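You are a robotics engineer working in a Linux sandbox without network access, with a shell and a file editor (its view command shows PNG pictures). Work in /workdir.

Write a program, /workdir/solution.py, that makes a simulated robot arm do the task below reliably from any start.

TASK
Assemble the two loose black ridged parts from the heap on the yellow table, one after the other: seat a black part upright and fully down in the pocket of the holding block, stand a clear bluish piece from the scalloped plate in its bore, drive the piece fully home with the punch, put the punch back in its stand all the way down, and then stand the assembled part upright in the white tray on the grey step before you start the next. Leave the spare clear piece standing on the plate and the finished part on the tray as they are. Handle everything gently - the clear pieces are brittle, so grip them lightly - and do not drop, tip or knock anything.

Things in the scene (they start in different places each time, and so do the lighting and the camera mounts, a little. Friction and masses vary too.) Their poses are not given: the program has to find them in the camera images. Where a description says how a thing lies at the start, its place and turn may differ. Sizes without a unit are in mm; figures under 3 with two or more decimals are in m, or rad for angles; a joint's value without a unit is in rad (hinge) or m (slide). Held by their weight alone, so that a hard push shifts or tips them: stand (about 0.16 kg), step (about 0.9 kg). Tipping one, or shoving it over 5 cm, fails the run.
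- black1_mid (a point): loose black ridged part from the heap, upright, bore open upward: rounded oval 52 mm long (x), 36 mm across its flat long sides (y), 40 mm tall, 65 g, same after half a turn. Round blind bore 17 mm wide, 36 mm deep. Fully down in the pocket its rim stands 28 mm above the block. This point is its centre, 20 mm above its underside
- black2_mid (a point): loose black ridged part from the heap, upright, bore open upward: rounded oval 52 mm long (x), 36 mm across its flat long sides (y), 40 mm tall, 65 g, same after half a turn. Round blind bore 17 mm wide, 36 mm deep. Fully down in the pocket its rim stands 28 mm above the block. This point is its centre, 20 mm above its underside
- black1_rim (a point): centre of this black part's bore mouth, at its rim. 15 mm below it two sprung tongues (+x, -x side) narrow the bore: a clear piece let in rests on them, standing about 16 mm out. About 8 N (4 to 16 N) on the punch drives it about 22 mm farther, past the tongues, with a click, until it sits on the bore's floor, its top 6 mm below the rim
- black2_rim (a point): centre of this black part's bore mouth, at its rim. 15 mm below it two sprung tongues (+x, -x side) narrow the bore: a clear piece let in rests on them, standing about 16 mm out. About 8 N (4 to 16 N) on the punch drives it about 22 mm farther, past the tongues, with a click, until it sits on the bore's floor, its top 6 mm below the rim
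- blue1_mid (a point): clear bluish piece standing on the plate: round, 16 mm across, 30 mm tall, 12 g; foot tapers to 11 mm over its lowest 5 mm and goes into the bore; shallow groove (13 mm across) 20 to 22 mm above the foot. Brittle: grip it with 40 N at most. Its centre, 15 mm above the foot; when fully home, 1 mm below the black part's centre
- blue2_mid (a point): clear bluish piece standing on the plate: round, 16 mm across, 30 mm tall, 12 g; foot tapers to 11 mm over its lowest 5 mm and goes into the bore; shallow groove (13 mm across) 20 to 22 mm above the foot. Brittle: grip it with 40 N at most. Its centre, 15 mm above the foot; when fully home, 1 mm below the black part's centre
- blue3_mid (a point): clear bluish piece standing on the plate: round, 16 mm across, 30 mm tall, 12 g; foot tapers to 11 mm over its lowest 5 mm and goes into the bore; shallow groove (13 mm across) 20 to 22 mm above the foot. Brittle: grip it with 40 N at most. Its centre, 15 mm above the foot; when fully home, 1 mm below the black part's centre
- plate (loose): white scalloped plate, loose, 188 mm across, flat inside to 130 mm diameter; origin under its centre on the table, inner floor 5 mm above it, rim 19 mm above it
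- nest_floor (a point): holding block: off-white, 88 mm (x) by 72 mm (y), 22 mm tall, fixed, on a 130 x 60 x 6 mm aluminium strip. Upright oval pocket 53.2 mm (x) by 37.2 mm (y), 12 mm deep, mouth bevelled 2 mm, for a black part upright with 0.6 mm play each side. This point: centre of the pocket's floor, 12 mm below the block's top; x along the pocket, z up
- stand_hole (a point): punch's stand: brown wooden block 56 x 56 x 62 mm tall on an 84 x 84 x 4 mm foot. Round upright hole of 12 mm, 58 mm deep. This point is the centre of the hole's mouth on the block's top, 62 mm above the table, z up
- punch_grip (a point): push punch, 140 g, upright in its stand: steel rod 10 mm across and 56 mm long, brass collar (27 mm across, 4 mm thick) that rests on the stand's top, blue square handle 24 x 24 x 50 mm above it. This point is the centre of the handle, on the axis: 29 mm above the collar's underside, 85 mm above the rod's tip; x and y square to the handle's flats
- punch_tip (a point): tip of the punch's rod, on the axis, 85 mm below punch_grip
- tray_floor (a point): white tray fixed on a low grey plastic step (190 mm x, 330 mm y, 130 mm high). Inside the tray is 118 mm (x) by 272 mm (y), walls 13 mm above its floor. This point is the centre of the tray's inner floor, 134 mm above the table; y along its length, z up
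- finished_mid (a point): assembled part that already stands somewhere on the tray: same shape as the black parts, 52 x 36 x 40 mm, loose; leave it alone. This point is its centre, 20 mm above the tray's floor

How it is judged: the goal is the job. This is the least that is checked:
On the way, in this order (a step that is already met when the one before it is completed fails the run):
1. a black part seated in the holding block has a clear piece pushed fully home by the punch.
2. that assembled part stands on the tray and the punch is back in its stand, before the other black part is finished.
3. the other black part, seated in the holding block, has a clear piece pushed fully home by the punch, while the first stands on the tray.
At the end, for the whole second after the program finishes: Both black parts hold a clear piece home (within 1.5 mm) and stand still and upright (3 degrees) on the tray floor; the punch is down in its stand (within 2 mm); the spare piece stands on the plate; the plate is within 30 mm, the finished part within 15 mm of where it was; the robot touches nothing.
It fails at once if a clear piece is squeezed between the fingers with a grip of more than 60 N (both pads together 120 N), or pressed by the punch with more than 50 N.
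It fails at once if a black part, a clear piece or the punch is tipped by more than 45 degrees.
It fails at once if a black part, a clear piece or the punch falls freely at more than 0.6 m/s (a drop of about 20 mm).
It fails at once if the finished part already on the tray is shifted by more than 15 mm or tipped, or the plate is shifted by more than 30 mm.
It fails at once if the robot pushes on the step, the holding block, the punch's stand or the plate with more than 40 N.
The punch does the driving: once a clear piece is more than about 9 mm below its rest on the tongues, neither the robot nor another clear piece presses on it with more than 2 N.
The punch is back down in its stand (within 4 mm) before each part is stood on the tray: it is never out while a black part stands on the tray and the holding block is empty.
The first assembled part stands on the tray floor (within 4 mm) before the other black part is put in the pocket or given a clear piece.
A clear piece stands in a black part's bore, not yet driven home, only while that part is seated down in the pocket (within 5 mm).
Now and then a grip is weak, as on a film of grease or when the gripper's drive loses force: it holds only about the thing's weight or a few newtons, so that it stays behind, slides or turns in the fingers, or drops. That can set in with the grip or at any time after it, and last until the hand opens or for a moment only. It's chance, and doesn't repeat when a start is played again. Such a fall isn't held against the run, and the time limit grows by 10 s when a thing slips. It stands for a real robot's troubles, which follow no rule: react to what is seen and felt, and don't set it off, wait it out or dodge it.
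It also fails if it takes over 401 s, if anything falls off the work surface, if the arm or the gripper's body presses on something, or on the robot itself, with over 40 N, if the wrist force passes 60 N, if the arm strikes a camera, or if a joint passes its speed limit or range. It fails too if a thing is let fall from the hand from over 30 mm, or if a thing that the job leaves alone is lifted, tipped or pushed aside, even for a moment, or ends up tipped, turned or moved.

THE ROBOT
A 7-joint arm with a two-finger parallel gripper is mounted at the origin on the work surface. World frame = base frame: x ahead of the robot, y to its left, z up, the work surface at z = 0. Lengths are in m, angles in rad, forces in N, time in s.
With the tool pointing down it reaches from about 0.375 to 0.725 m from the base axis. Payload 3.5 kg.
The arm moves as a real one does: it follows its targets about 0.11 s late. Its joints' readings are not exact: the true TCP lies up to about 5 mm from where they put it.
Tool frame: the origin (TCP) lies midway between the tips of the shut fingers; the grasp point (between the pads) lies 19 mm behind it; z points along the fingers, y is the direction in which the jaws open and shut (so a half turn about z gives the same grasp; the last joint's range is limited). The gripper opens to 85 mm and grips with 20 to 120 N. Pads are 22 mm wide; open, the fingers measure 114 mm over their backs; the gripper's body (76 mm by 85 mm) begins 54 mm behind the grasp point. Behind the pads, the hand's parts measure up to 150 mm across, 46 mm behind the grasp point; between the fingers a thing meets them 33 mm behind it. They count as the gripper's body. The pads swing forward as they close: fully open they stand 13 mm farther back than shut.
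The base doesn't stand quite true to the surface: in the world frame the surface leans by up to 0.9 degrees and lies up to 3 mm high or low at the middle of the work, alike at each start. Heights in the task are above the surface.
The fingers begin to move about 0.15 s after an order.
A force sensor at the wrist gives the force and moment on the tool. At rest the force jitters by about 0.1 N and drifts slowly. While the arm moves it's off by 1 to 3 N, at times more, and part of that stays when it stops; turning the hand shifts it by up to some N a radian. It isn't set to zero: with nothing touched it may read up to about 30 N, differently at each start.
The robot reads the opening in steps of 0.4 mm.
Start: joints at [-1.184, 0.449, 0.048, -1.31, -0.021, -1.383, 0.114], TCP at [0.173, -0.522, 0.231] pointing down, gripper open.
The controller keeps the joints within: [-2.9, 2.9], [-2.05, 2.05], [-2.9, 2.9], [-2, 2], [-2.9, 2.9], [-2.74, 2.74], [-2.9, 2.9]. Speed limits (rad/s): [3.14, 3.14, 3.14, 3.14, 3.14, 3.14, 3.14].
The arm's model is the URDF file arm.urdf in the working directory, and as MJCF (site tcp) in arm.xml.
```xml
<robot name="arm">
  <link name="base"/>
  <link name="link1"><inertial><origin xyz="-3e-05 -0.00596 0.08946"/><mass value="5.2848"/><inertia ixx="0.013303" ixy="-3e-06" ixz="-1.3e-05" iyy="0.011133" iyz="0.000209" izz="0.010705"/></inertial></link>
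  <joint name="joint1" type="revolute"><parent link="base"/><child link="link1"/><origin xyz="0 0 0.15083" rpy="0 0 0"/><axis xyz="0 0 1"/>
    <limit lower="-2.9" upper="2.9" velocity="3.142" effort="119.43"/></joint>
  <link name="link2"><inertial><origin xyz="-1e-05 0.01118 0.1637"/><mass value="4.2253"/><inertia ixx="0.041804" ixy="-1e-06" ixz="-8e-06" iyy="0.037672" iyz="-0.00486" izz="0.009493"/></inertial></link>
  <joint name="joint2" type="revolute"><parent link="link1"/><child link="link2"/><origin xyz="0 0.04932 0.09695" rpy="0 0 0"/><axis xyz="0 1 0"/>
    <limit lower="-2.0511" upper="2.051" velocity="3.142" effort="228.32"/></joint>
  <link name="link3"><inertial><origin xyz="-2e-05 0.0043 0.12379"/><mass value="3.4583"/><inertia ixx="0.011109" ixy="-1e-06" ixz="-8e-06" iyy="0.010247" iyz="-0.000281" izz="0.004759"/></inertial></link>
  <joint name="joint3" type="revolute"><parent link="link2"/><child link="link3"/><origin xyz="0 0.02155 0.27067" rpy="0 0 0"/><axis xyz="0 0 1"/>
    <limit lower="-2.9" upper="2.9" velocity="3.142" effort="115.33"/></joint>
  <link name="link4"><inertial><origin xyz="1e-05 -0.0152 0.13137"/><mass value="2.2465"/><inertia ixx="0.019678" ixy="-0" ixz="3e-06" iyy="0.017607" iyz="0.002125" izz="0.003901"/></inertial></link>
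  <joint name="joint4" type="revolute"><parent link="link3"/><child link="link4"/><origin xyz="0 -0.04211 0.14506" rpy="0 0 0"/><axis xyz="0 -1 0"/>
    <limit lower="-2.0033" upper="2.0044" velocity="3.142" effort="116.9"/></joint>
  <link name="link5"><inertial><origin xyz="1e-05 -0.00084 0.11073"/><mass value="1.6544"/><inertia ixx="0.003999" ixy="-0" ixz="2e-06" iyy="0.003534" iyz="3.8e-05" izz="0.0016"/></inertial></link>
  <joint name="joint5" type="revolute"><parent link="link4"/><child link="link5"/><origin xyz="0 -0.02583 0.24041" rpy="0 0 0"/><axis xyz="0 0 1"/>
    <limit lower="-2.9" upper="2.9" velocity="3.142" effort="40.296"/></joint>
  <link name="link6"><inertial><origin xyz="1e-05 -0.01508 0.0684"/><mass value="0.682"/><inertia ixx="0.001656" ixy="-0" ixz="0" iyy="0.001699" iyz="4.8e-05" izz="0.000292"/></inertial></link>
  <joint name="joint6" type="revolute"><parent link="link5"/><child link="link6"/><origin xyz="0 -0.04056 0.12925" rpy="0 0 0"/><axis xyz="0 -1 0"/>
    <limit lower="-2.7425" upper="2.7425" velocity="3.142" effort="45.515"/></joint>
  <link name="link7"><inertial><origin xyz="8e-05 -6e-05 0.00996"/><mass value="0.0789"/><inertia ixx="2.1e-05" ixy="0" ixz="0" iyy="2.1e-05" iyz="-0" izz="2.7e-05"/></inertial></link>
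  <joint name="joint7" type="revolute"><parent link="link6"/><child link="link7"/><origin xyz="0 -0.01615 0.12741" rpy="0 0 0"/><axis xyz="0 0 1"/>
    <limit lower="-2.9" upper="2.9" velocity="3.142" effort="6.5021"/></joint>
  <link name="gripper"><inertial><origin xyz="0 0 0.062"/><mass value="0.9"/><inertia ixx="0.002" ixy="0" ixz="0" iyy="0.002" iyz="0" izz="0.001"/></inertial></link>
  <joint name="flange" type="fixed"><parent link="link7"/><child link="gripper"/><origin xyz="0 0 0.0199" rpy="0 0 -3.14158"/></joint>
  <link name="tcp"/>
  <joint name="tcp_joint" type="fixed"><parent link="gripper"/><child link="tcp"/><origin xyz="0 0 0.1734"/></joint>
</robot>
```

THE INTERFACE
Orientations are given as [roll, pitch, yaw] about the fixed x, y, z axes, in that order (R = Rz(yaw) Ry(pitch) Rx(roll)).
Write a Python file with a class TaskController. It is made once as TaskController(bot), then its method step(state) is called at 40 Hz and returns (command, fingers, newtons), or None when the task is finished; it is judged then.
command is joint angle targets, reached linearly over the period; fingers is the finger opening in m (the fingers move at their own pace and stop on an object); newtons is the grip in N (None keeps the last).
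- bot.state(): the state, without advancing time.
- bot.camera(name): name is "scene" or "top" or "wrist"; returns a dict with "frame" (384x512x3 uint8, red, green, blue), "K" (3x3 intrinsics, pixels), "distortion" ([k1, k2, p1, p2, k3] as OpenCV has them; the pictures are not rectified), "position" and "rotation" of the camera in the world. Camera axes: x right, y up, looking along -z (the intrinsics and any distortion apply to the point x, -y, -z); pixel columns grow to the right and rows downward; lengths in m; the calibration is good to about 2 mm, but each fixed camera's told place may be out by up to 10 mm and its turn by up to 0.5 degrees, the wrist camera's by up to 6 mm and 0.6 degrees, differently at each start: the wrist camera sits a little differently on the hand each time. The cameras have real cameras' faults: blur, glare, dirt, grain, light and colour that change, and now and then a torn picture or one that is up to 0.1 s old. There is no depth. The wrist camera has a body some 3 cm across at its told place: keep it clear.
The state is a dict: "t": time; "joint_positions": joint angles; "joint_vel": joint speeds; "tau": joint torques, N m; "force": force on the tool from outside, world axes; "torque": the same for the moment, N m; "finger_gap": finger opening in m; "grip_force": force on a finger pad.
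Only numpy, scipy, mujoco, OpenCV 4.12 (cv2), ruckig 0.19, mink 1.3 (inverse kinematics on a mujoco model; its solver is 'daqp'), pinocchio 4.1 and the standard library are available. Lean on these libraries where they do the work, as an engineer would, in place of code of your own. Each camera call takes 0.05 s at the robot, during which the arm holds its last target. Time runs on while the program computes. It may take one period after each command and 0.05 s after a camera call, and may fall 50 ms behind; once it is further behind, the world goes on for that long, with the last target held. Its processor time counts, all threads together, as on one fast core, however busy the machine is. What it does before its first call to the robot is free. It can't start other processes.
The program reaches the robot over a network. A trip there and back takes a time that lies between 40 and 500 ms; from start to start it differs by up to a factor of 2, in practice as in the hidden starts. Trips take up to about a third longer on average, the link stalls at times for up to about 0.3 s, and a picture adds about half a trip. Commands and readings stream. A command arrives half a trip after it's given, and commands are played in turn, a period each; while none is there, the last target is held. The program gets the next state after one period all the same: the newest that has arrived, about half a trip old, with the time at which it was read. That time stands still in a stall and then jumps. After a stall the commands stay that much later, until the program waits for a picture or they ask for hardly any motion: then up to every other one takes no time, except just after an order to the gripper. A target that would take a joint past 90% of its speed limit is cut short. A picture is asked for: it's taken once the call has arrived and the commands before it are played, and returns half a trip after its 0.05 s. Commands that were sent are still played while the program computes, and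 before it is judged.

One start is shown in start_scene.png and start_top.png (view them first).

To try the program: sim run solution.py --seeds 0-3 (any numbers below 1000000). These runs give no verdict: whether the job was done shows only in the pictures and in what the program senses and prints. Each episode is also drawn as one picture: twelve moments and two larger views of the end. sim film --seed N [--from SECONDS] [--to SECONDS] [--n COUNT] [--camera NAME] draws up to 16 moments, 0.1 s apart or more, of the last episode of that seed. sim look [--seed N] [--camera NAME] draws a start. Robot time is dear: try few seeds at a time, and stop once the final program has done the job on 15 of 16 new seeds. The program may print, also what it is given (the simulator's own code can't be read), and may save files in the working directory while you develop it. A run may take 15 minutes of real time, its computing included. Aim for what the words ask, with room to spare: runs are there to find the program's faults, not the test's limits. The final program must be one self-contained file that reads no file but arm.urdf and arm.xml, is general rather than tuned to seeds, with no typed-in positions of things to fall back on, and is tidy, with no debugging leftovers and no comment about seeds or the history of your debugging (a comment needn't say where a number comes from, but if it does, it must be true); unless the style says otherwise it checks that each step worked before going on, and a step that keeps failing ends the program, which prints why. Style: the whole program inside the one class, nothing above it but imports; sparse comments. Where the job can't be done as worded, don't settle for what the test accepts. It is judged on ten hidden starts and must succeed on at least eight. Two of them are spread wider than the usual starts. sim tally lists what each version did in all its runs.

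View /workdir/start_scene.png

View /workdir/start_top.png

```bash
cd /workdir; ls -la; cat arm.xml; sim --help; nproc; python -V; pip list 2>/dev/null
```

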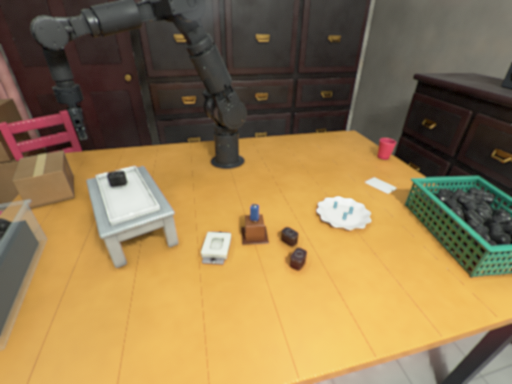

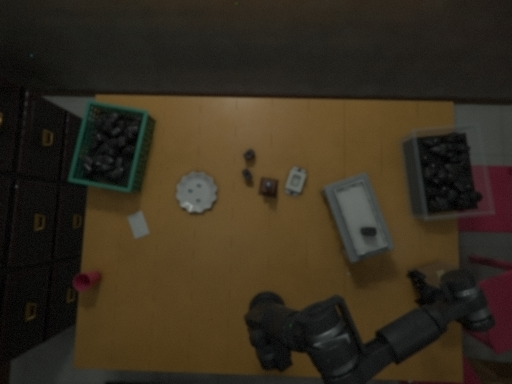

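```text
total 464
drwxr-xr-x  3 agent agent   4096 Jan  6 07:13 .
drwxr-xr-x 23 root  root    4096 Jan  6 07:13 ..
-rw-r--r--  1 agent agent   3482 Jan  1  1970 arm.urdf
-rw-r--r--  1 agent agent   2422 Jan  1  1970 arm.xml
drwxr-xr-x  2 agent agent   4096 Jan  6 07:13 pics
-rw-r--r--  1 agent agent 221030 Jan  1  1970 start_scene.png
-rw-r--r--  1 agent agent 231689 Jan  1  1970 start_top.png
<mujoco model="arm">
  <compiler angle="radian" eulerseq="XYZ"/>
  <worldbody>
    <body name="link1" pos="0 0 0.15083" euler="0 0 0">
      <joint name="joint1" axis="0 0 1" range="-2.9 2.9" armature="0.649"/>
      <inertial pos="-3e-05 -0.00596 0.08946" mass="5.2848" fullinertia="0.013303 0.011133 0.010705 -3e-06 -1.3e-05 0.000209"/>
      <body name="link2" pos="0 0.04932 0.09695" euler="0 0 0">
        <joint name="joint2" axis="0 1 0" range="-2.0511 2.051" armature="1.26"/>
        <inertial pos="-1e-05 0.01118 0.1637" mass="4.2253" fullinertia="0.041804 0.037672 0.009493 -1e-06 -8e-06 -0.00486"/>
        <body name="link3" pos="0 0.02155 0.27067" euler="0 0 0">
          <joint name="joint3" axis="0 0 1" range="-2.9 2.9" armature="0.339"/>
          <inertial pos="-2e-05 0.0043 0.12379" mass="3.4583" fullinertia="0.011109 0.010247 0.004759 -1e-06 -8e-06 -0.000281"/>
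          <body name="link4" pos="0 -0.04211 0.14506" euler="0 0 0">
            <joint name="joint4" axis="0 -1 0" range="-2.0033 2.0044" armature="0.395"/>
            <inertial pos="1e-05 -0.0152 0.13137" mass="2.2465" fullinertia="0.019678 0.017607 0.003901 -0 3e-06 0.002125"/>
            <body name="link5" pos="0 -0.02583 0.24041" euler="0 0 0">
              <joint name="joint5" axis="0 0 1" range="-2.9 2.9" armature="0.0465"/>
              <inertial pos="1e-05 -0.00084 0.11073" mass="1.6544" fullinertia="0.003999 0.003534 0.0016 -0 2e-06 3.8e-05"/>
              <body name="link6" pos="0 -0.04056 0.12925" euler="0 0 0">
                <joint name="joint6" axis="0 -1 0" range="-2.7425 2.7425" armature="0.0544"/>
                <inertial pos="1e-05 -0.01508 0.0684" mass="0.682" fullinertia="0.001656 0.001699 0.000292 -0 0 4.8e-05"/>
                <body name="link7" pos="0 -0.01615 0.12741" euler="0 0 0">
                  <joint name="joint7" axis="0 0 1" range="-2.9 2.9" armature="0.00409"/>
                  <inertial pos="8e-05 -6e-05 0.00996" mass="0.0789" fullinertia="2.1e-05 2.1e-05 2.7e-05 0 0 -0"/>
                  <body name="gripper" pos="0 0 0.0199" euler="0 0 -3.14158">
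                    <inertial pos="0 0 0.062" mass="0.9" diaginertia="0.002 0.002 0.001"/>
                    <site name="tcp" pos="0 0 0.1734"/>
                  </body>
                </body>
              </body>
            </body>
          </body>
        </body>
      </body>
    </body>
  </worldbody>
</mujoco>usage: sim [-h] {run,look,film,tally} ...

positional arguments:
  {run,look,film,tally}

options:
  -h, --help            show this help message and exit
4
Python 3.13.15
```

```bash
cd /workdir; for c in run look film tally; do sim $c --help; done; sim tally; ls pics; python -c "import cv2,mujoco,scipy,mink,ruckig;print(cv2.__version__,mujoco.__version__,scipy.__version__)"; python -c "import matplotlib"; python -c "import PIL"
```

```text
usage: sim run [-h] [--seeds SEEDS] [--film] program

positional arguments:
  program

options:
  -h, --help     show this help message and exit
  --seeds SEEDS
  --film
usage: sim look [-h] [--seed SEED] [--camera CAMERA]

options:
  -h, --help       show this help message and exit
  --seed SEED
  --camera CAMERA
usage: sim film [-h] [--seed SEED] [--from START] [--to STOP] [--n N]
                [--camera CAMERA]

options:
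  -h, --help       show this help message and exit
  --seed SEED
  --from START
  --to STOP
  --n N
  --camera CAMERA
usage: sim tally [-h] [program]

positional arguments:
  program

options:
  -h, --help  show this help message and exit
no runs yet
4.12.0 3.10.0 1.16.1
Traceback (most recent call last):
  File "<string>", line 1, in <module>
    import matplotlib
ModuleNotFoundError: No module named 'matplotlib'
```

```bash
cd /workdir; for s in 0 1 2 3; do sim look --seed $s; done; sim look --seed 0 --camera wrist;  sim look --seed 1 --camera top; ls -la pics
```

```text
picture: /workdir/pics/look_1.png
picture: /workdir/pics/look_2.png
picture: /workdir/pics/look_3.png
picture: /workdir/pics/look_4.png
picture: /workdir/pics/look_5.png
picture: /workdir/pics/look_6.png
total 1368
drwxr-xr-x 2 agent agent   4096 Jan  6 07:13 .
drwxr-xr-x 3 agent agent   4096 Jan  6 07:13 ..
-rw-r--r-- 1 agent agent 261779 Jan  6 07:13 look_1.png
-rw-r--r-- 1 agent agent 222403 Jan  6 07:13 look_2.png
-rw-r--r-- 1 agent agent 221219 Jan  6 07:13 look_3.png
-rw-r--r-- 1 agent agent 223351 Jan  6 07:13 look_4.png
-rw-r--r-- 1 agent agent 225500 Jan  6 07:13 look_5.png
-rw-r--r-- 1 agent agent 225048 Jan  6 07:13 look_6.png
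```

```bash
cd /workdir; python -c "
import cv2,numpy as np
im=[cv2.imread(f'pics/look_{i}.png') for i in range(1,7)]
print([i.shape for i in im])
cv2.imwrite('m.png',np.vstack([np.hstack(im[:3]),np.hstack(im[3:])]))"
```

View /workdir/m.png

```text
[(384, 512, 3), (384, 512, 3), (384, 512, 3), (384, 512, 3), (384, 512, 3), (384, 512, 3)]
```

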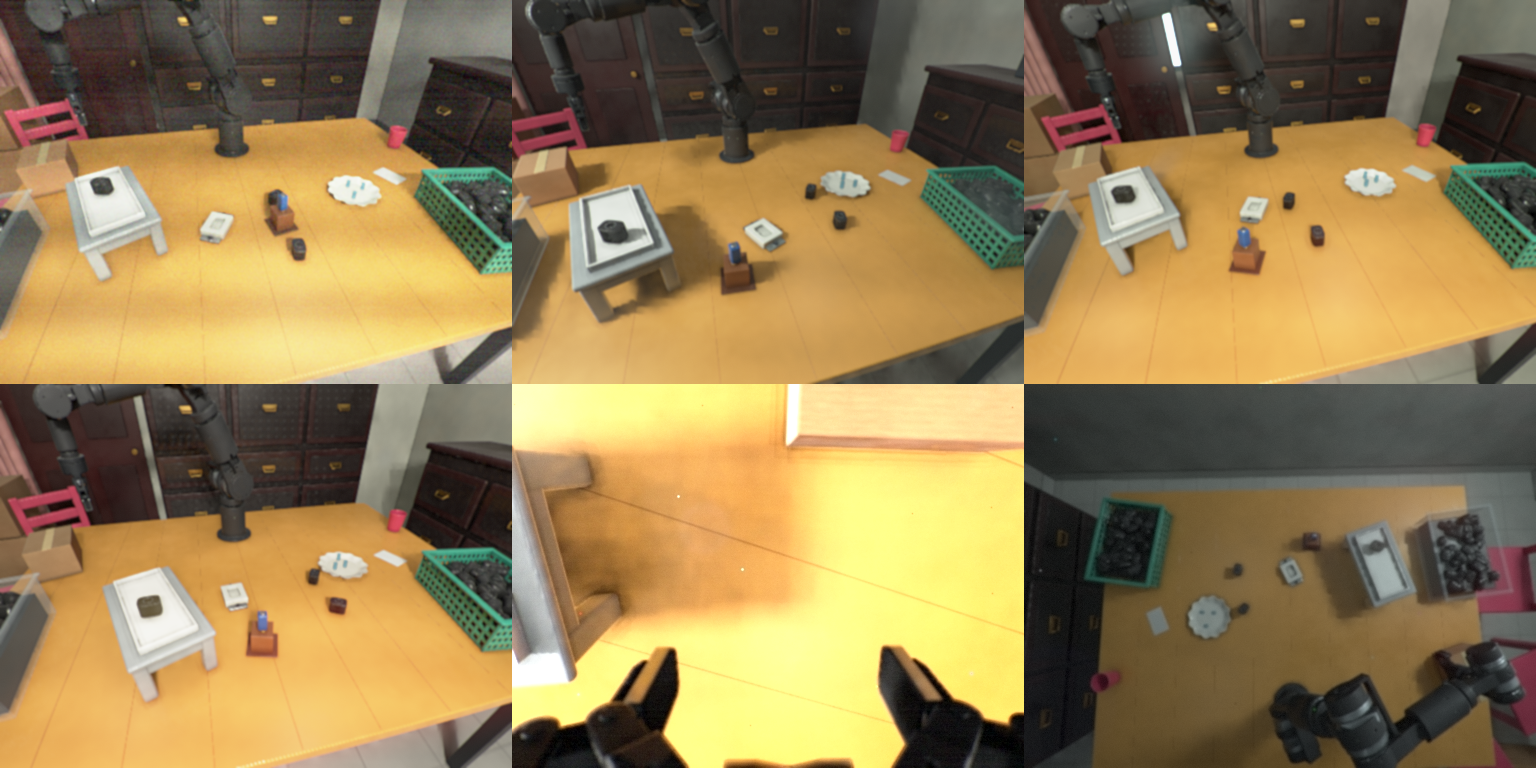

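```bash
mkdir -p /workdir/dev /workdir/data; cd /workdir; cat > dev/p0.py <<'E'
import numpy as np, mujoco, pickle, time, os
class TaskController:
    def __init__(s,bot):
        np.set_printoptions(precision=4,suppress=True,linewidth=150)
        s.bot=bot; s.m=mujoco.MjModel.from_xml_path('arm.xml'); s.d=mujoco.MjData(s.m)
        st=bot.state(); print(st); s.q=np.array(st['joint_positions'])
        s.d.qpos[:]=s.q; mujoco.mj_kinematics(s.m,s.d)
        p=s.d.site_xpos[0].copy();R=s.d.site_xmat[0].reshape(3,3).copy();print(p,R)
        out={}
        for n in ('scene','top','wrist'):
            c=bot.camera(n); out[n]=c
            print(n,{k:v for k,v in c.items() if k!='frame'}, bot.state()['t'])
        print(R.T@(c['position']-p),R.T@c['rotation'])
        pickle.dump(out,open('data/p0_%d.pkl'%(time.time()*1000%1e8),'wb'))
        s.i=0
    def step(s,st):
        s.i+=1
        if s.i%4==0: print(s.i,round(st['t'],3),st['finger_gap'],st['grip_force'],st['force'],st['torque'])
        if s.i>60: return None
        return s.q,0.0,20
E
sim run dev/p0.py --seeds 0-1; ls data pics
```

```text
seed 0: ran (4.56 s)
  peaks (forces smoothed over 0.04 s; joint_speed as a share of its limit): {'wrist_N': 0.15, 'joint_speed': 0.0}
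  printed:
    {'t': 0.0, 'joint_positions': array([-1.1816,  0.4513,  0.0505, -1.31  , -0.0212, -1.3825,  0.1144]), 'joint_vel': array([ 0.0013, -0.0005,  0.0006, -0.0001,  0.0012,  0.0015,  0.0001]), 'tau': array([ -0.465 , -32.3385,  -2.0781,  17.6872,  -1.5534,   0.0011,   0.0295]), 'force': array([  4.3373,   8.3477, -13.983 ]), 'torque': array([ 0.2707, -0.015 ,  0.0728]), 'grip_force': 0.0, 'finger_gap': 0.08541}
    [ 0.1758 -0.5215  0.2298] [[ 0.3186 -0.9479  0.0004]
     [-0.9479 -0.3186  0.0019]
     [-0.0017 -0.001  -1.    ]]
    scene {'K': array([[266.9714,   0.    , 258.7   ],
           [  0.    , 266.9714, 196.5286],
           [  0.    ,   0.    ,   1.    ]]), 'distortion': array([-0.0309,  0.    ,  0.    ,  0.    ,  0.    ]), 'position': array([ 1.1497, -0.1249,  0.5775]), 'rotation': array([ 0.9406, -0.0186,  1.3594])} 0.35
    top {'K': array([[278.6347,   0.    , 263.2227],
           [  0.    , 278.6347, 191.116 ],
           [  0.    ,   0.    ,   1.    ]]), 'distortion': array([0., 0., 0., 0., 0.]), 'position': array([ 0.3963, -0.0048,  1.2462]), 'rotation': array([ 0.1264,  0.0092, -1.581 ])} 0.8333
    wrist {'K': array([[345.92,   0.  , 256.3 ],
           [  0.  , 345.76, 191.82],
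           [  0.  ,   0.  ,   1.  ]]), 'distortion': array([-0.028 ,  0.0185,  0.    ,  0.    ,  0.    ]), 'position': array([ 0.2015, -0.594 ,  0.3718]), 'rotation': array([-0.3064,  0.0007, -2.8174])} 1.3917
    [ 0.0767 -0.0014 -0.1421] [-0.0935  0.2931  2.8172]
    4 1.467 0.08541 0.0 [  4.366    8.3387 -13.9545] [ 0.2787 -0.0244  0.0728]
    8 1.575 0.08541 0.0 [  4.4738   8.3326 -13.9872] [ 0.2642 -0.0034  0.0715]
    12 1.65 0.08541 0.0 [  4.3973   8.4346 -13.984 ] [ 0.2651 -0.0114  0.0655]
    16 1.733 0.08541 0.0 [  4.3161   8.2647 -14.0848] [ 0.275  -0.008   0.0725]
    20 1.867 0.082855 0.0 [  4.4674   8.3364 -14.0413] [ 0.2778 -0.0155  0.0926]
    24 1.933 0.07446 0.0 [  4.5786   8.3609 -13.9669] [ 0.2602 -0.0155  0.0728]
    28 2.067 0.055479999999999995 0.0 [  4.553    8.2263 -14.1617] [ 0.276  -0.0212  0.0768]
    32 2.133 0.045259999999999995 0.0 [  4.4712   8.3403 -14.0855] [ 0.2789 -0.0073  0.0778]
    36 2.233 0.029564999999999998 0.0 [  4.4249   8.4602 -14.1657] [ 0.2685 -0.0084  0.0772]
    40 2.358 0.009855 0.0 [  4.4174   8.537  -14.2011] [ 0.2646 -0.0171  0.071 ]
    44 2.483 0.0 0.0 [  4.397    8.3028 -14.0977] [ 0.2759 -0.0155  0.0651]
    48 2.567 0.0 0.0 [  4.491    8.2855 -14.108 ] [ 0.2795 -0.0193  0.0886]
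    52 2.633 0.0 0.0 [  4.3369   8.4787 -14.0434] [ 0.2744 -0.0219  0.0735]
    56 2.758 0.0 0.0 [  4.4295   8.4287 -14.1814] [ 0.2794 -0.0122  0.0679]
    60 2.858 0.0 0.0 [  4.4163   8.436  -14.0695] [ 0.2654 -0.0102  0.0823]
seed 1: ran (4.53 s)
  peaks (forces smoothed over 0.04 s; joint_speed as a share of its limit): {'wrist_N': 0.15, 'joint_speed': 0.0}
  printed:
    {'t': 0.0, 'joint_positions': array([-1.1816,  0.4513,  0.0505, -1.31  , -0.0212, -1.3824,  0.1144]), 'joint_vel': array([ 0.0014, -0.0002,  0.0019,  0.0005,  0.0013,  0.001 ,  0.0003]), 'tau': array([ -0.4612, -32.3101,  -2.0645,  17.7209,  -1.5282,   0.012 ,   0.029 ]), 'force': array([ 1.2462, -7.95  , -3.6055]), 'torque': array([ 0.0221, -0.0137,  0.0184]), 'grip_force': 0.0, 'finger_gap': 0.08541}
    [ 0.1758 -0.5215  0.2298] [[ 0.3186 -0.9479  0.0004]
     [-0.9479 -0.3186  0.0019]
     [-0.0017 -0.001  -1.    ]]
    scene {'K': array([[266.9714,   0.    , 258.7   ],
           [  0.    , 266.9714, 196.5286],
           [  0.    ,   0.    ,   1.    ]]), 'distortion': array([-0.0309,  0.    ,  0.    ,  0.    ,  0.    ]), 'position': array([ 1.1543, -0.1447,  0.535 ]), 'rotation': array([ 0.9794, -0.0214,  1.3178])} 0.35
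    top {'K': array([[278.6347,   0.    , 263.2227],
           [  0.    , 278.6347, 191.116 ],
           [  0.    ,   0.    ,   1.    ]]), 'distortion': array([0., 0., 0., 0., 0.]), 'position': array([0.3738, 0.0071, 1.2642]), 'rotation': array([ 0.1357,  0.0169, -1.5906])} 0.775
    wrist {'K': array([[345.92,   0.  , 256.3 ],
           [  0.  , 345.76, 191.82],
           [  0.  ,   0.  ,   1.  ]]), 'distortion': array([-0.028 ,  0.0185,  0.    ,  0.    ,  0.    ]), 'position': array([ 0.2015, -0.594 ,  0.3718]), 'rotation': array([-0.3064,  0.0007, -2.8174])} 1.3917
    [ 0.0767 -0.0014 -0.1421] [-0.0935  0.2931  2.8172]
    4 1.467 0.08541 0.0 [ 1.2918 -7.7881 -3.56  ] [ 0.0166 -0.0075  0.0126]
    8 1.533 0.08541 0.0 [ 1.1436 -7.8501 -3.5026] [ 0.0219 -0.0088  0.0128]
    12 1.683 0.08541 0.0 [ 1.1798 -7.9412 -3.5754] [ 0.0258 -0.0107  0.0275]
    16 1.783 0.08541 0.0 [ 1.2347 -7.879  -3.6453] [ 0.0136 -0.0158  0.0235]
    20 1.858 0.08541 0.0 [ 1.3022 -7.7638 -3.2848] [ 0.0191 -0.0221  0.0153]
    24 1.983 0.071905 0.0 [ 1.1651 -7.9163 -3.5164] [0.0149 0.0029 0.0129]
    28 2.075 0.059129999999999995 0.0 [ 1.2149 -7.9372 -3.6251] [ 0.0131 -0.0041  0.0161]
    32 2.183 0.042705 0.0 [ 1.1919 -7.7873 -3.7065] [ 0.024  -0.016   0.0142]
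    36 2.258 0.031024999999999997 0.0 [ 1.1761 -7.8459 -3.4355] [ 0.0234 -0.01    0.0154]
    40 2.367 0.013505 0.0 [ 1.3342 -7.9759 -3.7007] [ 0.0112 -0.0092  0.0197]
    44 2.442 0.00219 0.0 [ 1.1102 -7.738  -3.6056] [ 0.0054 -0.0204  0.0219]
    48 2.583 0.0 0.0 [ 1.1169 -7.8302 -3.506 ] [ 0.0227 -0.0058  0.0148]
    52 2.675 0.0 0.0 [ 1.2902 -7.9033 -3.6743] [0.022  0.0078 0.0101]
    56 2.758 0.0 0.0 [ 1.1257 -7.9387 -3.5358] [ 0.0181 -0.005   0.0176]
    60 2.85 0.0 0.0 [ 1.3034 -7.8497 -3.5001] [ 0.0185 -0.0121  0.0154]
seed 0 drawn, picture: /workdir/pics/film_2_0.png
seed 1 drawn, picture: /workdir/pics/film_2_1.png
2 run
data:
p0_19633007.pkl
p0_19633075.pkl

pics:
film_2_0.png
film_2_1.png
look_1.png
look_2.png
look_3.png
look_4.png
look_5.png
look_6.png
```

```bash
cd /workdir; cat > dev/base.py <<'E'
import cv2
import mink
import mujoco
import numpy as np
import ruckig
import pickle
from scipy.spatial.transform import Rotation


class Base:
    DT = 0.025

    def __init__(self, bot):
        cv2.setNumThreads(1)
        self.bot = bot
        self.model = mujoco.MjModel.from_xml_path("arm.xml")
        self.data = mujoco.MjData(self.model)
        self.ik_state = mink.Configuration(self.model)
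        self.ik_tool = mink.FrameTask("tcp", "site", 1.0, 0.5)
        self.ik_elbow = mink.PostureTask(self.model, cost=[0, 0, 0.3, 0, 0, 0, 0])
        self.ik_elbow.set_target(np.zeros(7))
        self.state = bot.state()
        self.q = np.array(self.state["joint_positions"])
        self.pos, rot = self.fk(self.q)
        self.yaw = np.arctan2(rot[1, 0], rot[0, 0])
        self.opening, self.newtons = 0.085, 20
        self.job = self.run()

    def step(self, state):
        self.state = state
        try:
            next(self.job)
        except StopIteration:
            return None
        return self.q.copy(), self.opening, self.newtons

    def fk(self, q):
        self.data.qpos[:] = q
        mujoco.mj_kinematics(self.model, self.data)
        return self.data.site_xpos[0].copy(), self.data.site_xmat[0].reshape(3, 3).copy()

    def down(self, yaw):
        c, s = np.cos(yaw), np.sin(yaw)
        return np.array([[c, s, 0], [s, -c, 0], [0, 0, -1.0]])

    def ik(self, pos, yaw, q, rounds=3):
        self.ik_state.update(q)
        self.ik_tool.set_target(mink.SE3.from_rotation_and_translation(mink.SO3.from_matrix(self.down(yaw)), pos))
        for _ in range(rounds):
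            v = mink.solve_ik(self.ik_state, [self.ik_tool, self.ik_elbow], 1.0, "daqp", 1e-6)
            self.ik_state.integrate_inplace(v, 1.0)
        return self.ik_state.q.copy()

    def joint_move(self, q, v=1.0, a=2.0):
        inp = ruckig.InputParameter(7)
        inp.current_position = list(self.q); inp.target_position = list(q)
        inp.max_velocity=[v]*7; inp.max_acceleration=[a]*7; inp.max_jerk=[10*a]*7
        tr = ruckig.Trajectory(7); ruckig.Ruckig(7).calculate(inp,tr)
        for t in np.arange(self.DT, tr.duration+self.DT, self.DT):
            self.q=np.array(tr.at_time(min(t,tr.duration))[0]); yield

    def move(self, pos, yaw=None, speed=0.3, acc=0.7):
        yaw = self.yaw if yaw is None else yaw
        inp = ruckig.InputParameter(4)
        inp.current_position = [*self.pos, self.yaw]; inp.target_position = [*pos, yaw]
        inp.max_velocity=[speed]*3+[1.6]; inp.max_acceleration=[acc]*3+[3.5]; inp.max_jerk=[8*acc]*3+[25]
        inp.synchronization = ruckig.Synchronization.Phase
        tr = ruckig.Trajectory(4); ruckig.Ruckig(4).calculate(inp,tr)
        for t in np.arange(self.DT, tr.duration+self.DT, self.DT):
            x=np.array(tr.at_time(min(t,tr.duration))[0])
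            self.pos,self.yaw=x[:3],x[3]
            self.q=self.ik(self.pos,self.yaw,self.q); yield

    def wait(self, t):
        for _ in range(round(t/self.DT)): yield
E
cat > dev/p1.py <<'E'
exec(open('dev/base.py').read())
class TaskController(Base):
    def snap(s,n='wrist'):
        c=s.bot.camera(n); st=s.bot.state(); c['q']=np.array(st['joint_positions']); c['qc']=s.q.copy(); c['t']=st['t'];c['name']=n; s.out.append(c)
        print(n,round(c['t'],2),np.round((s.fk(c['q'])[0]-s.pos)*1000,2),np.round(c['frame'].mean((0,1))))
    def run(s):
        s.out=[]
        s.snap('top'); s.snap('scene')
        yield from s.joint_move(s.ik(s.pos,s.yaw,s.q,20))
        yield from s.move(s.pos+[0,0,0.13])
        for az in (-0.65,-0.2,0.2,0.6):
            yield from s.move([0.56*np.cos(az),0.56*np.sin(az),0.36],az)
            yield from s.wait(0.5)
            s.snap()
        id=int(s.out[0]['position'][0]*1e5); print('id',id)
        pickle.dump(s.out,open('data/p1_%d.pkl'%id,'wb'))
E
time sim run dev/p1.py --seeds 0-5
```

```text
seed 0: ran (13.12 s)
  peaks (forces smoothed over 0.04 s; joint_speed as a share of its limit): {'wrist_N': 2.36, 'joint_speed': 0.24}
  printed:
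    top 0.35 [ 0.01 -0.02  0.02] [113. 102.  83.]
    scene 0.83 [ 0.01 -0.03  0.03] [152. 126.  84.]
    wrist 4.75 [0.13 0.21 0.03] [212. 179. 122.]
    wrist 7.02 [ 0.06  0.12 -0.01] [224. 207. 128.]
    wrist 9.39 [-0.08  0.18  0.02] [227. 206. 118.]
    wrist 11.66 [-0.07  0.16 -0.02] [224. 194. 115.]
    id 39628
seed 1: ran (13.2 s)
  peaks (forces smoothed over 0.04 s; joint_speed as a share of its limit): {'wrist_N': 2.53, 'joint_speed': 0.24}
  printed:
    top 0.35 [ 0.01 -0.02  0.02] [75. 67. 52.]
    scene 0.78 [ 0.01 -0.03  0.03] [135. 113.  77.]
    wrist 4.82 [0.14 0.19 0.  ] [100.  71.  39.]
    wrist 7.17 [0.04 0.16 0.01] [103.  73.  37.]
    wrist 9.46 [-0.07  0.22 -0.01] [88. 58. 24.]
    wrist 11.75 [-0.19  0.29 -0.  ] [101.  70.  33.]
    id 37377
seed 2: ran (13.14 s)
  peaks (forces smoothed over 0.04 s; joint_speed as a share of its limit): {'wrist_N': 1.84, 'joint_speed': 0.23}
  printed:
    top 0.34 [ 0.01 -0.02  0.02] [83. 72. 51.]
    scene 0.82 [ 0.01 -0.03  0.03] [146. 118.  76.]
    wrist 4.73 [0.13 0.21 0.02] [154. 119.  77.]
    wrist 7.14 [ 0.05  0.1  -0.  ] [167. 121.  67.]
    wrist 9.44 [-0.09  0.33 -0.02] [166. 120.  65.]
    wrist 11.69 [-0.17  0.31 -0.02] [162. 118.  66.]
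    id 38868
seed 3: ran (13.92 s)
  peaks (forces smoothed over 0.04 s; joint_speed as a share of its limit): {'wrist_N': 4.03, 'joint_speed': 0.24}
  printed:
    top 0.44 [ 0.01 -0.03  0.02] [107.  94.  73.]
    scene 1.01 [ 0.01 -0.03  0.03] [151. 120.  80.]
    wrist 5.12 [0.16 0.22 0.  ] [126.  92.  54.]
    wrist 7.58 [0.04 0.17 0.01] [125.  91.  53.]
    wrist 10.04 [-0.04  0.14  0.  ] [123.  83.  38.]
    wrist 12.43 [-0.11  0.23 -0.  ] [144. 101.  51.]
    id 40125
seed 4: ran (12.93 s)
  peaks (forces smoothed over 0.04 s; joint_speed as a share of its limit): {'wrist_N': 1.66, 'joint_speed': 0.23}
  printed:
    top 0.35 [ 0.01 -0.02  0.02] [95. 82. 59.]
    scene 0.81 [ 0.01 -0.03  0.03] [130. 102.  68.]
    wrist 4.72 [0.18 0.26 0.  ] [164. 128.  81.]
    wrist 7.03 [ 0.13  0.45 -0.03] [186. 146.  85.]
    wrist 9.28 [-0.07  0.23 -0.01] [159. 112.  54.]
    wrist 11.5 [-0.15  0.28 -0.01] [156. 113.  58.]
    id 37565
seed 5: ran (13.77 s)
  peaks (forces smoothed over 0.04 s; joint_speed as a share of its limit): {'wrist_N': 2.42, 'joint_speed': 0.23}
  printed:
    top 0.5 [ 0.01 -0.03  0.03] [106.  98.  84.]
    scene 1.09 [ 0.01 -0.03  0.03] [137. 108.  67.]
    wrist 5.12 [0.12 0.18 0.01] [107.  79.  49.]
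    wrist 7.61 [0.02 0.16 0.01] [88. 59. 29.]
    wrist 10.02 [-0.08  0.41 -0.  ] [96. 62. 25.]
    wrist 12.31 [-0.13  0.18  0.01] [93. 61. 26.]
    id 38583
seed 0 drawn, picture: /workdir/pics/film_8_0.png
seed 1 drawn, picture: /workdir/pics/film_8_1.png
seed 2 drawn, picture: /workdir/pics/film_8_2.png
seed 3 drawn, picture: /workdir/pics/film_8_3.png
seed 4 drawn, picture: /workdir/pics/film_8_4.png
seed 5 drawn, picture: /workdir/pics/film_8_5.png
6 run

real	0m33.961s
user	0m0.017s
sys	0m0.016s
```

```bash
cd /workdir; cat > dev/mont.py <<'E'
import cv2,numpy as np
def mont(ims,cols,fn='m.png',scale=1):
    ims=[cv2.resize(i,None,fx=scale,fy=scale,interpolation=cv2.INTER_CUBIC) if scale!=1 else i for i in ims]
    while len(ims)%cols: ims.append(np.zeros_like(ims[0]))
    cv2.imwrite(fn,np.vstack([np.hstack(ims[i:i+cols]) for i in range(0,len(ims),cols)])[:,:,::-1])
E
PYTHONPATH=dev python -c "
from mont import *;import pickle
ids=[39628,37377,38868,40125,37565,38583]
for k in (0,1):
  mont([c['frame'] for i in ids[3*k:3*k+3] for c in pickle.load(open(f'data/p1_{i}.pkl','rb'))[2:]],4,f'm{k}.png')"
```

View /workdir/m0.png

View /workdir/m1.png

```text
Traceback (most recent call last):
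  File "<string>", line 2, in <module>
    from mont import *;import pickle
    ^^^^^^^^^^^^^^^^^^
  File "/workdir/dev/mont.py", line 1, in <module>
    import cv2,numpy as np
ModuleNotFoundError: No module named 'cv2'
```

```text
The path /workdir/m0.png does not exist. Please provide a valid path.
```

```text
The path /workdir/m1.png does not exist. Please provide a valid path.
```

```bash
cd /workdir; echo $PYTHONPATH; cd dev; python -c "
from mont import *;import pickle
ids=[39628,37377,38868,40125,37565,38583]
for k in (0,1):
  mont([c['frame'] for i in ids[3*k:3*k+3] for c in pickle.load(open(f'../data/p1_{i}.pkl','rb'))[2:]],4,f'../m{k}.png')"
```

View /workdir/m0.png

View /workdir/m1.png

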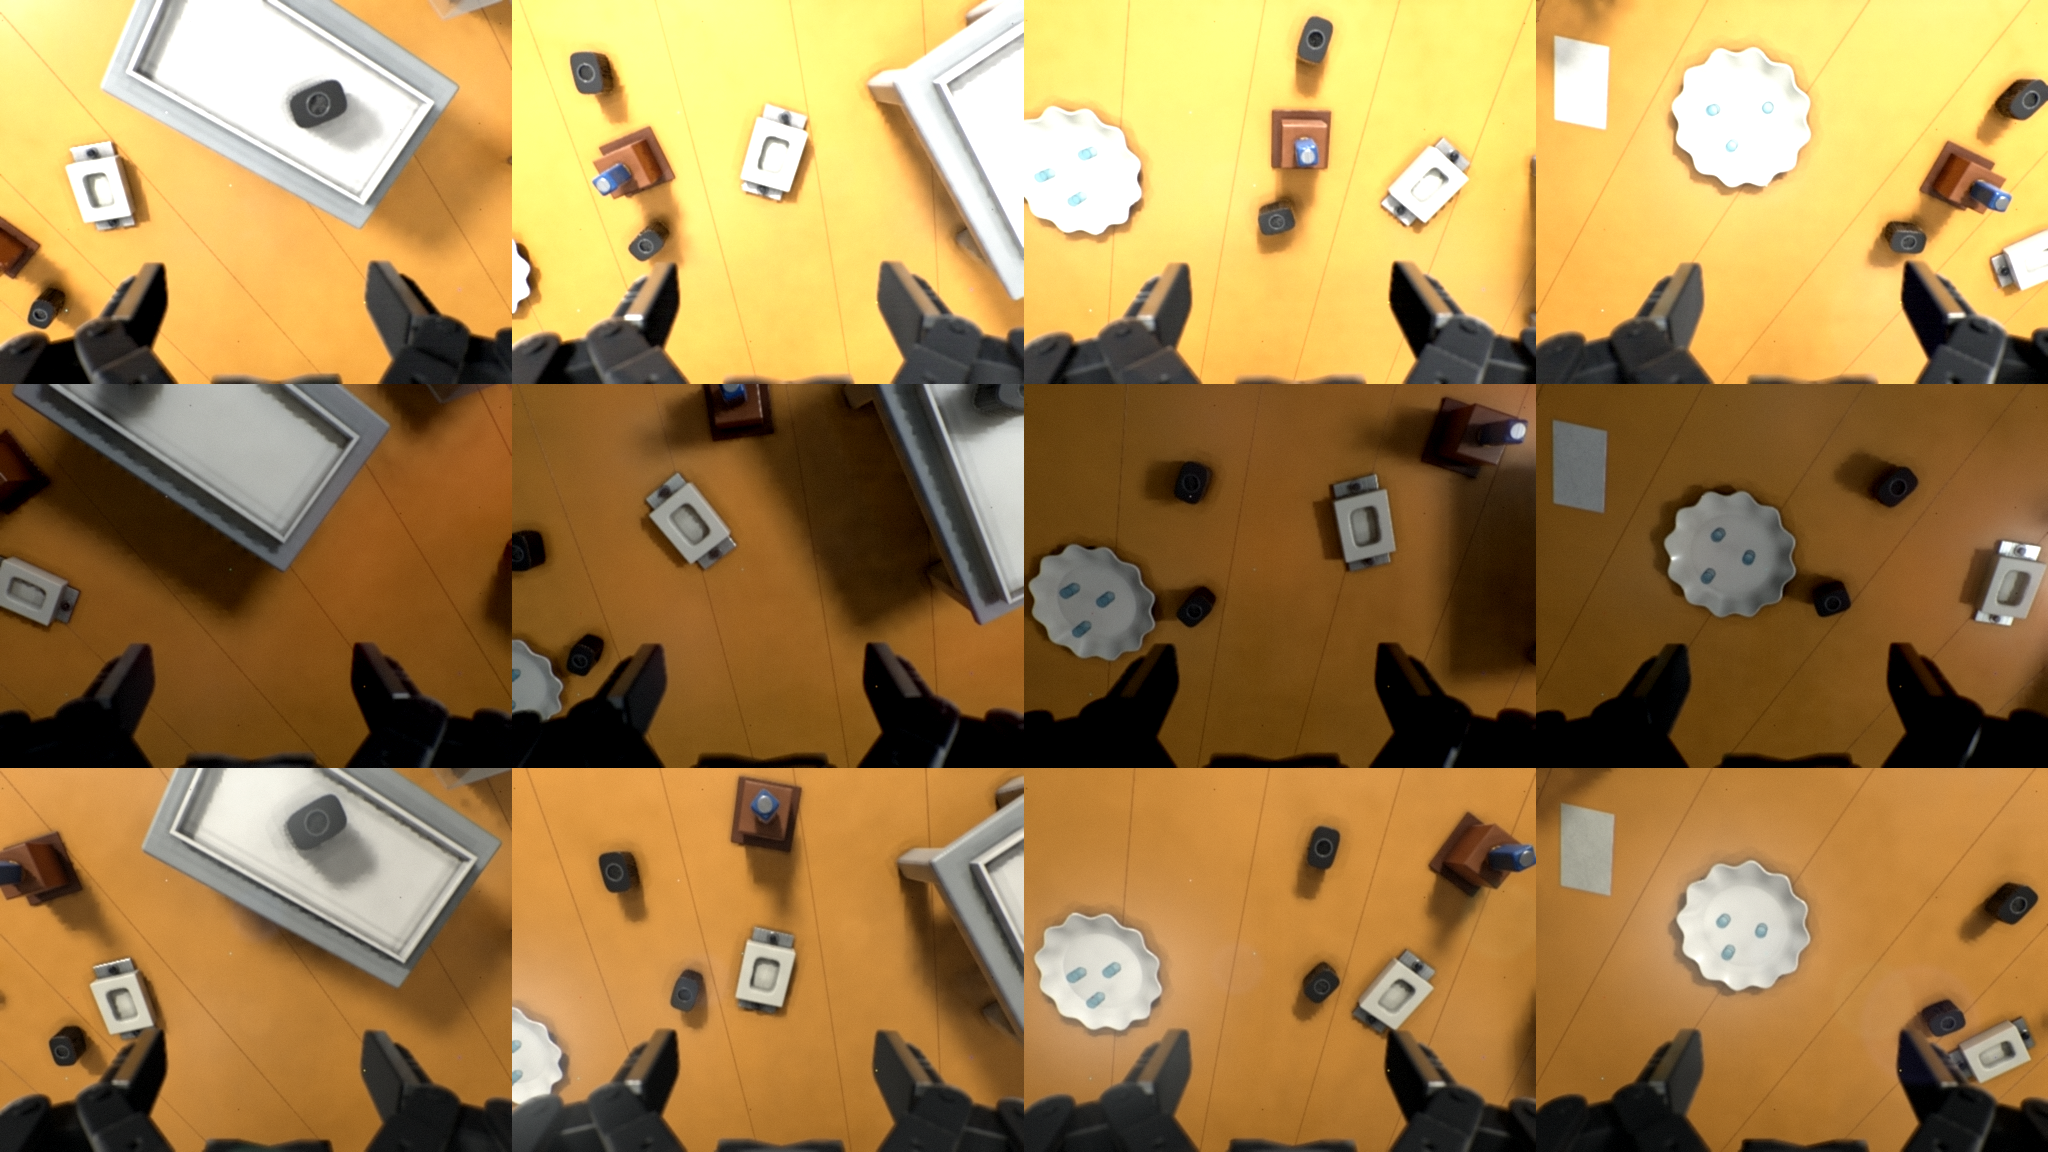

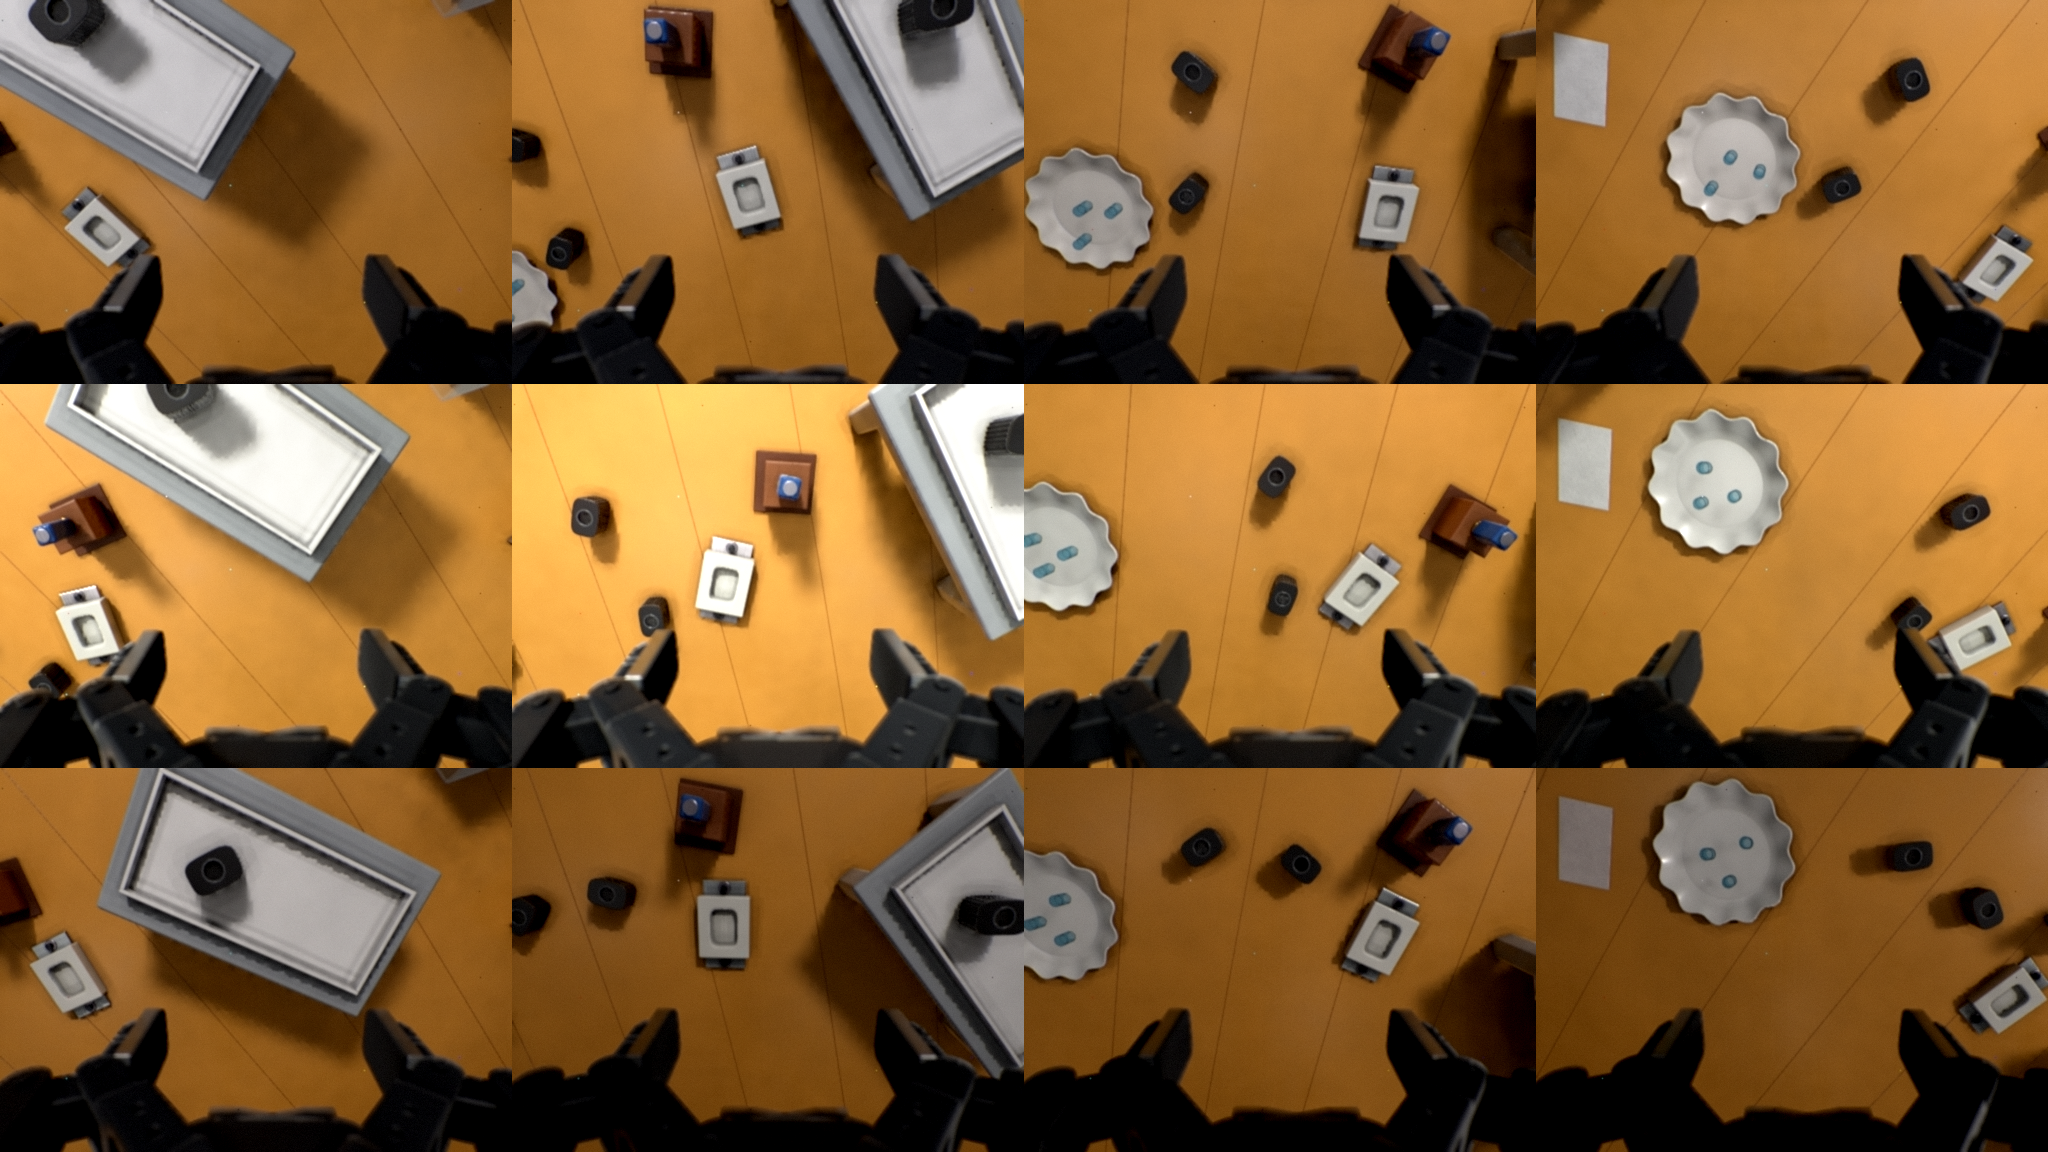

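```bash
cd /workdir/dev; cat > vis0.py <<'E'
import cv2,numpy as np,pickle
from scipy.spatial.transform import Rotation
from mont import *
def project(c,P):
    R=Rotation.from_euler('xyz',c['rotation']).as_matrix()*[1,-1,-1]
    X=(P-c['position'])@R
    u=X[...,:2]/X[...,2:]; r2=(u**2).sum(-1,keepdims=True); k=c['distortion']
    u=u*(1+k[0]*r2+k[1]*r2**2)
    return u*[c['K'][0,0],c['K'][1,1]]+c['K'][:2,2]
def ortho(c,z,res=0.002):
    x,y=np.meshgrid(np.arange(0.9,0.1,-res),np.arange(0.7,-0.75,-res),indexing='ij')
    uv=project(c,np.dstack([x,y,np.full_like(x,z)])).astype(np.float32)
    return cv2.remap(c['frame'],uv[...,0],uv[...,1],cv2.INTER_LINEAR)
if __name__=='__main__':
  ids=[39628,37377,38868,40125,37565,38583]
  ims=[]
  for i in ids:
    D=pickle.load(open(f'../data/p1_{i}.pkl','rb'))
    o=ortho(D[0],0.04); o=np.clip(o*1.5,0,255).astype(np.uint8)
    for r in (0.375,0.725): cv2.circle(o,(350,450),int(r/.002),(0,255,0),1)
    ims.append(o)
  mont(ims,2,'../m.png')
E
python vis0.py
```

View /workdir/m.png

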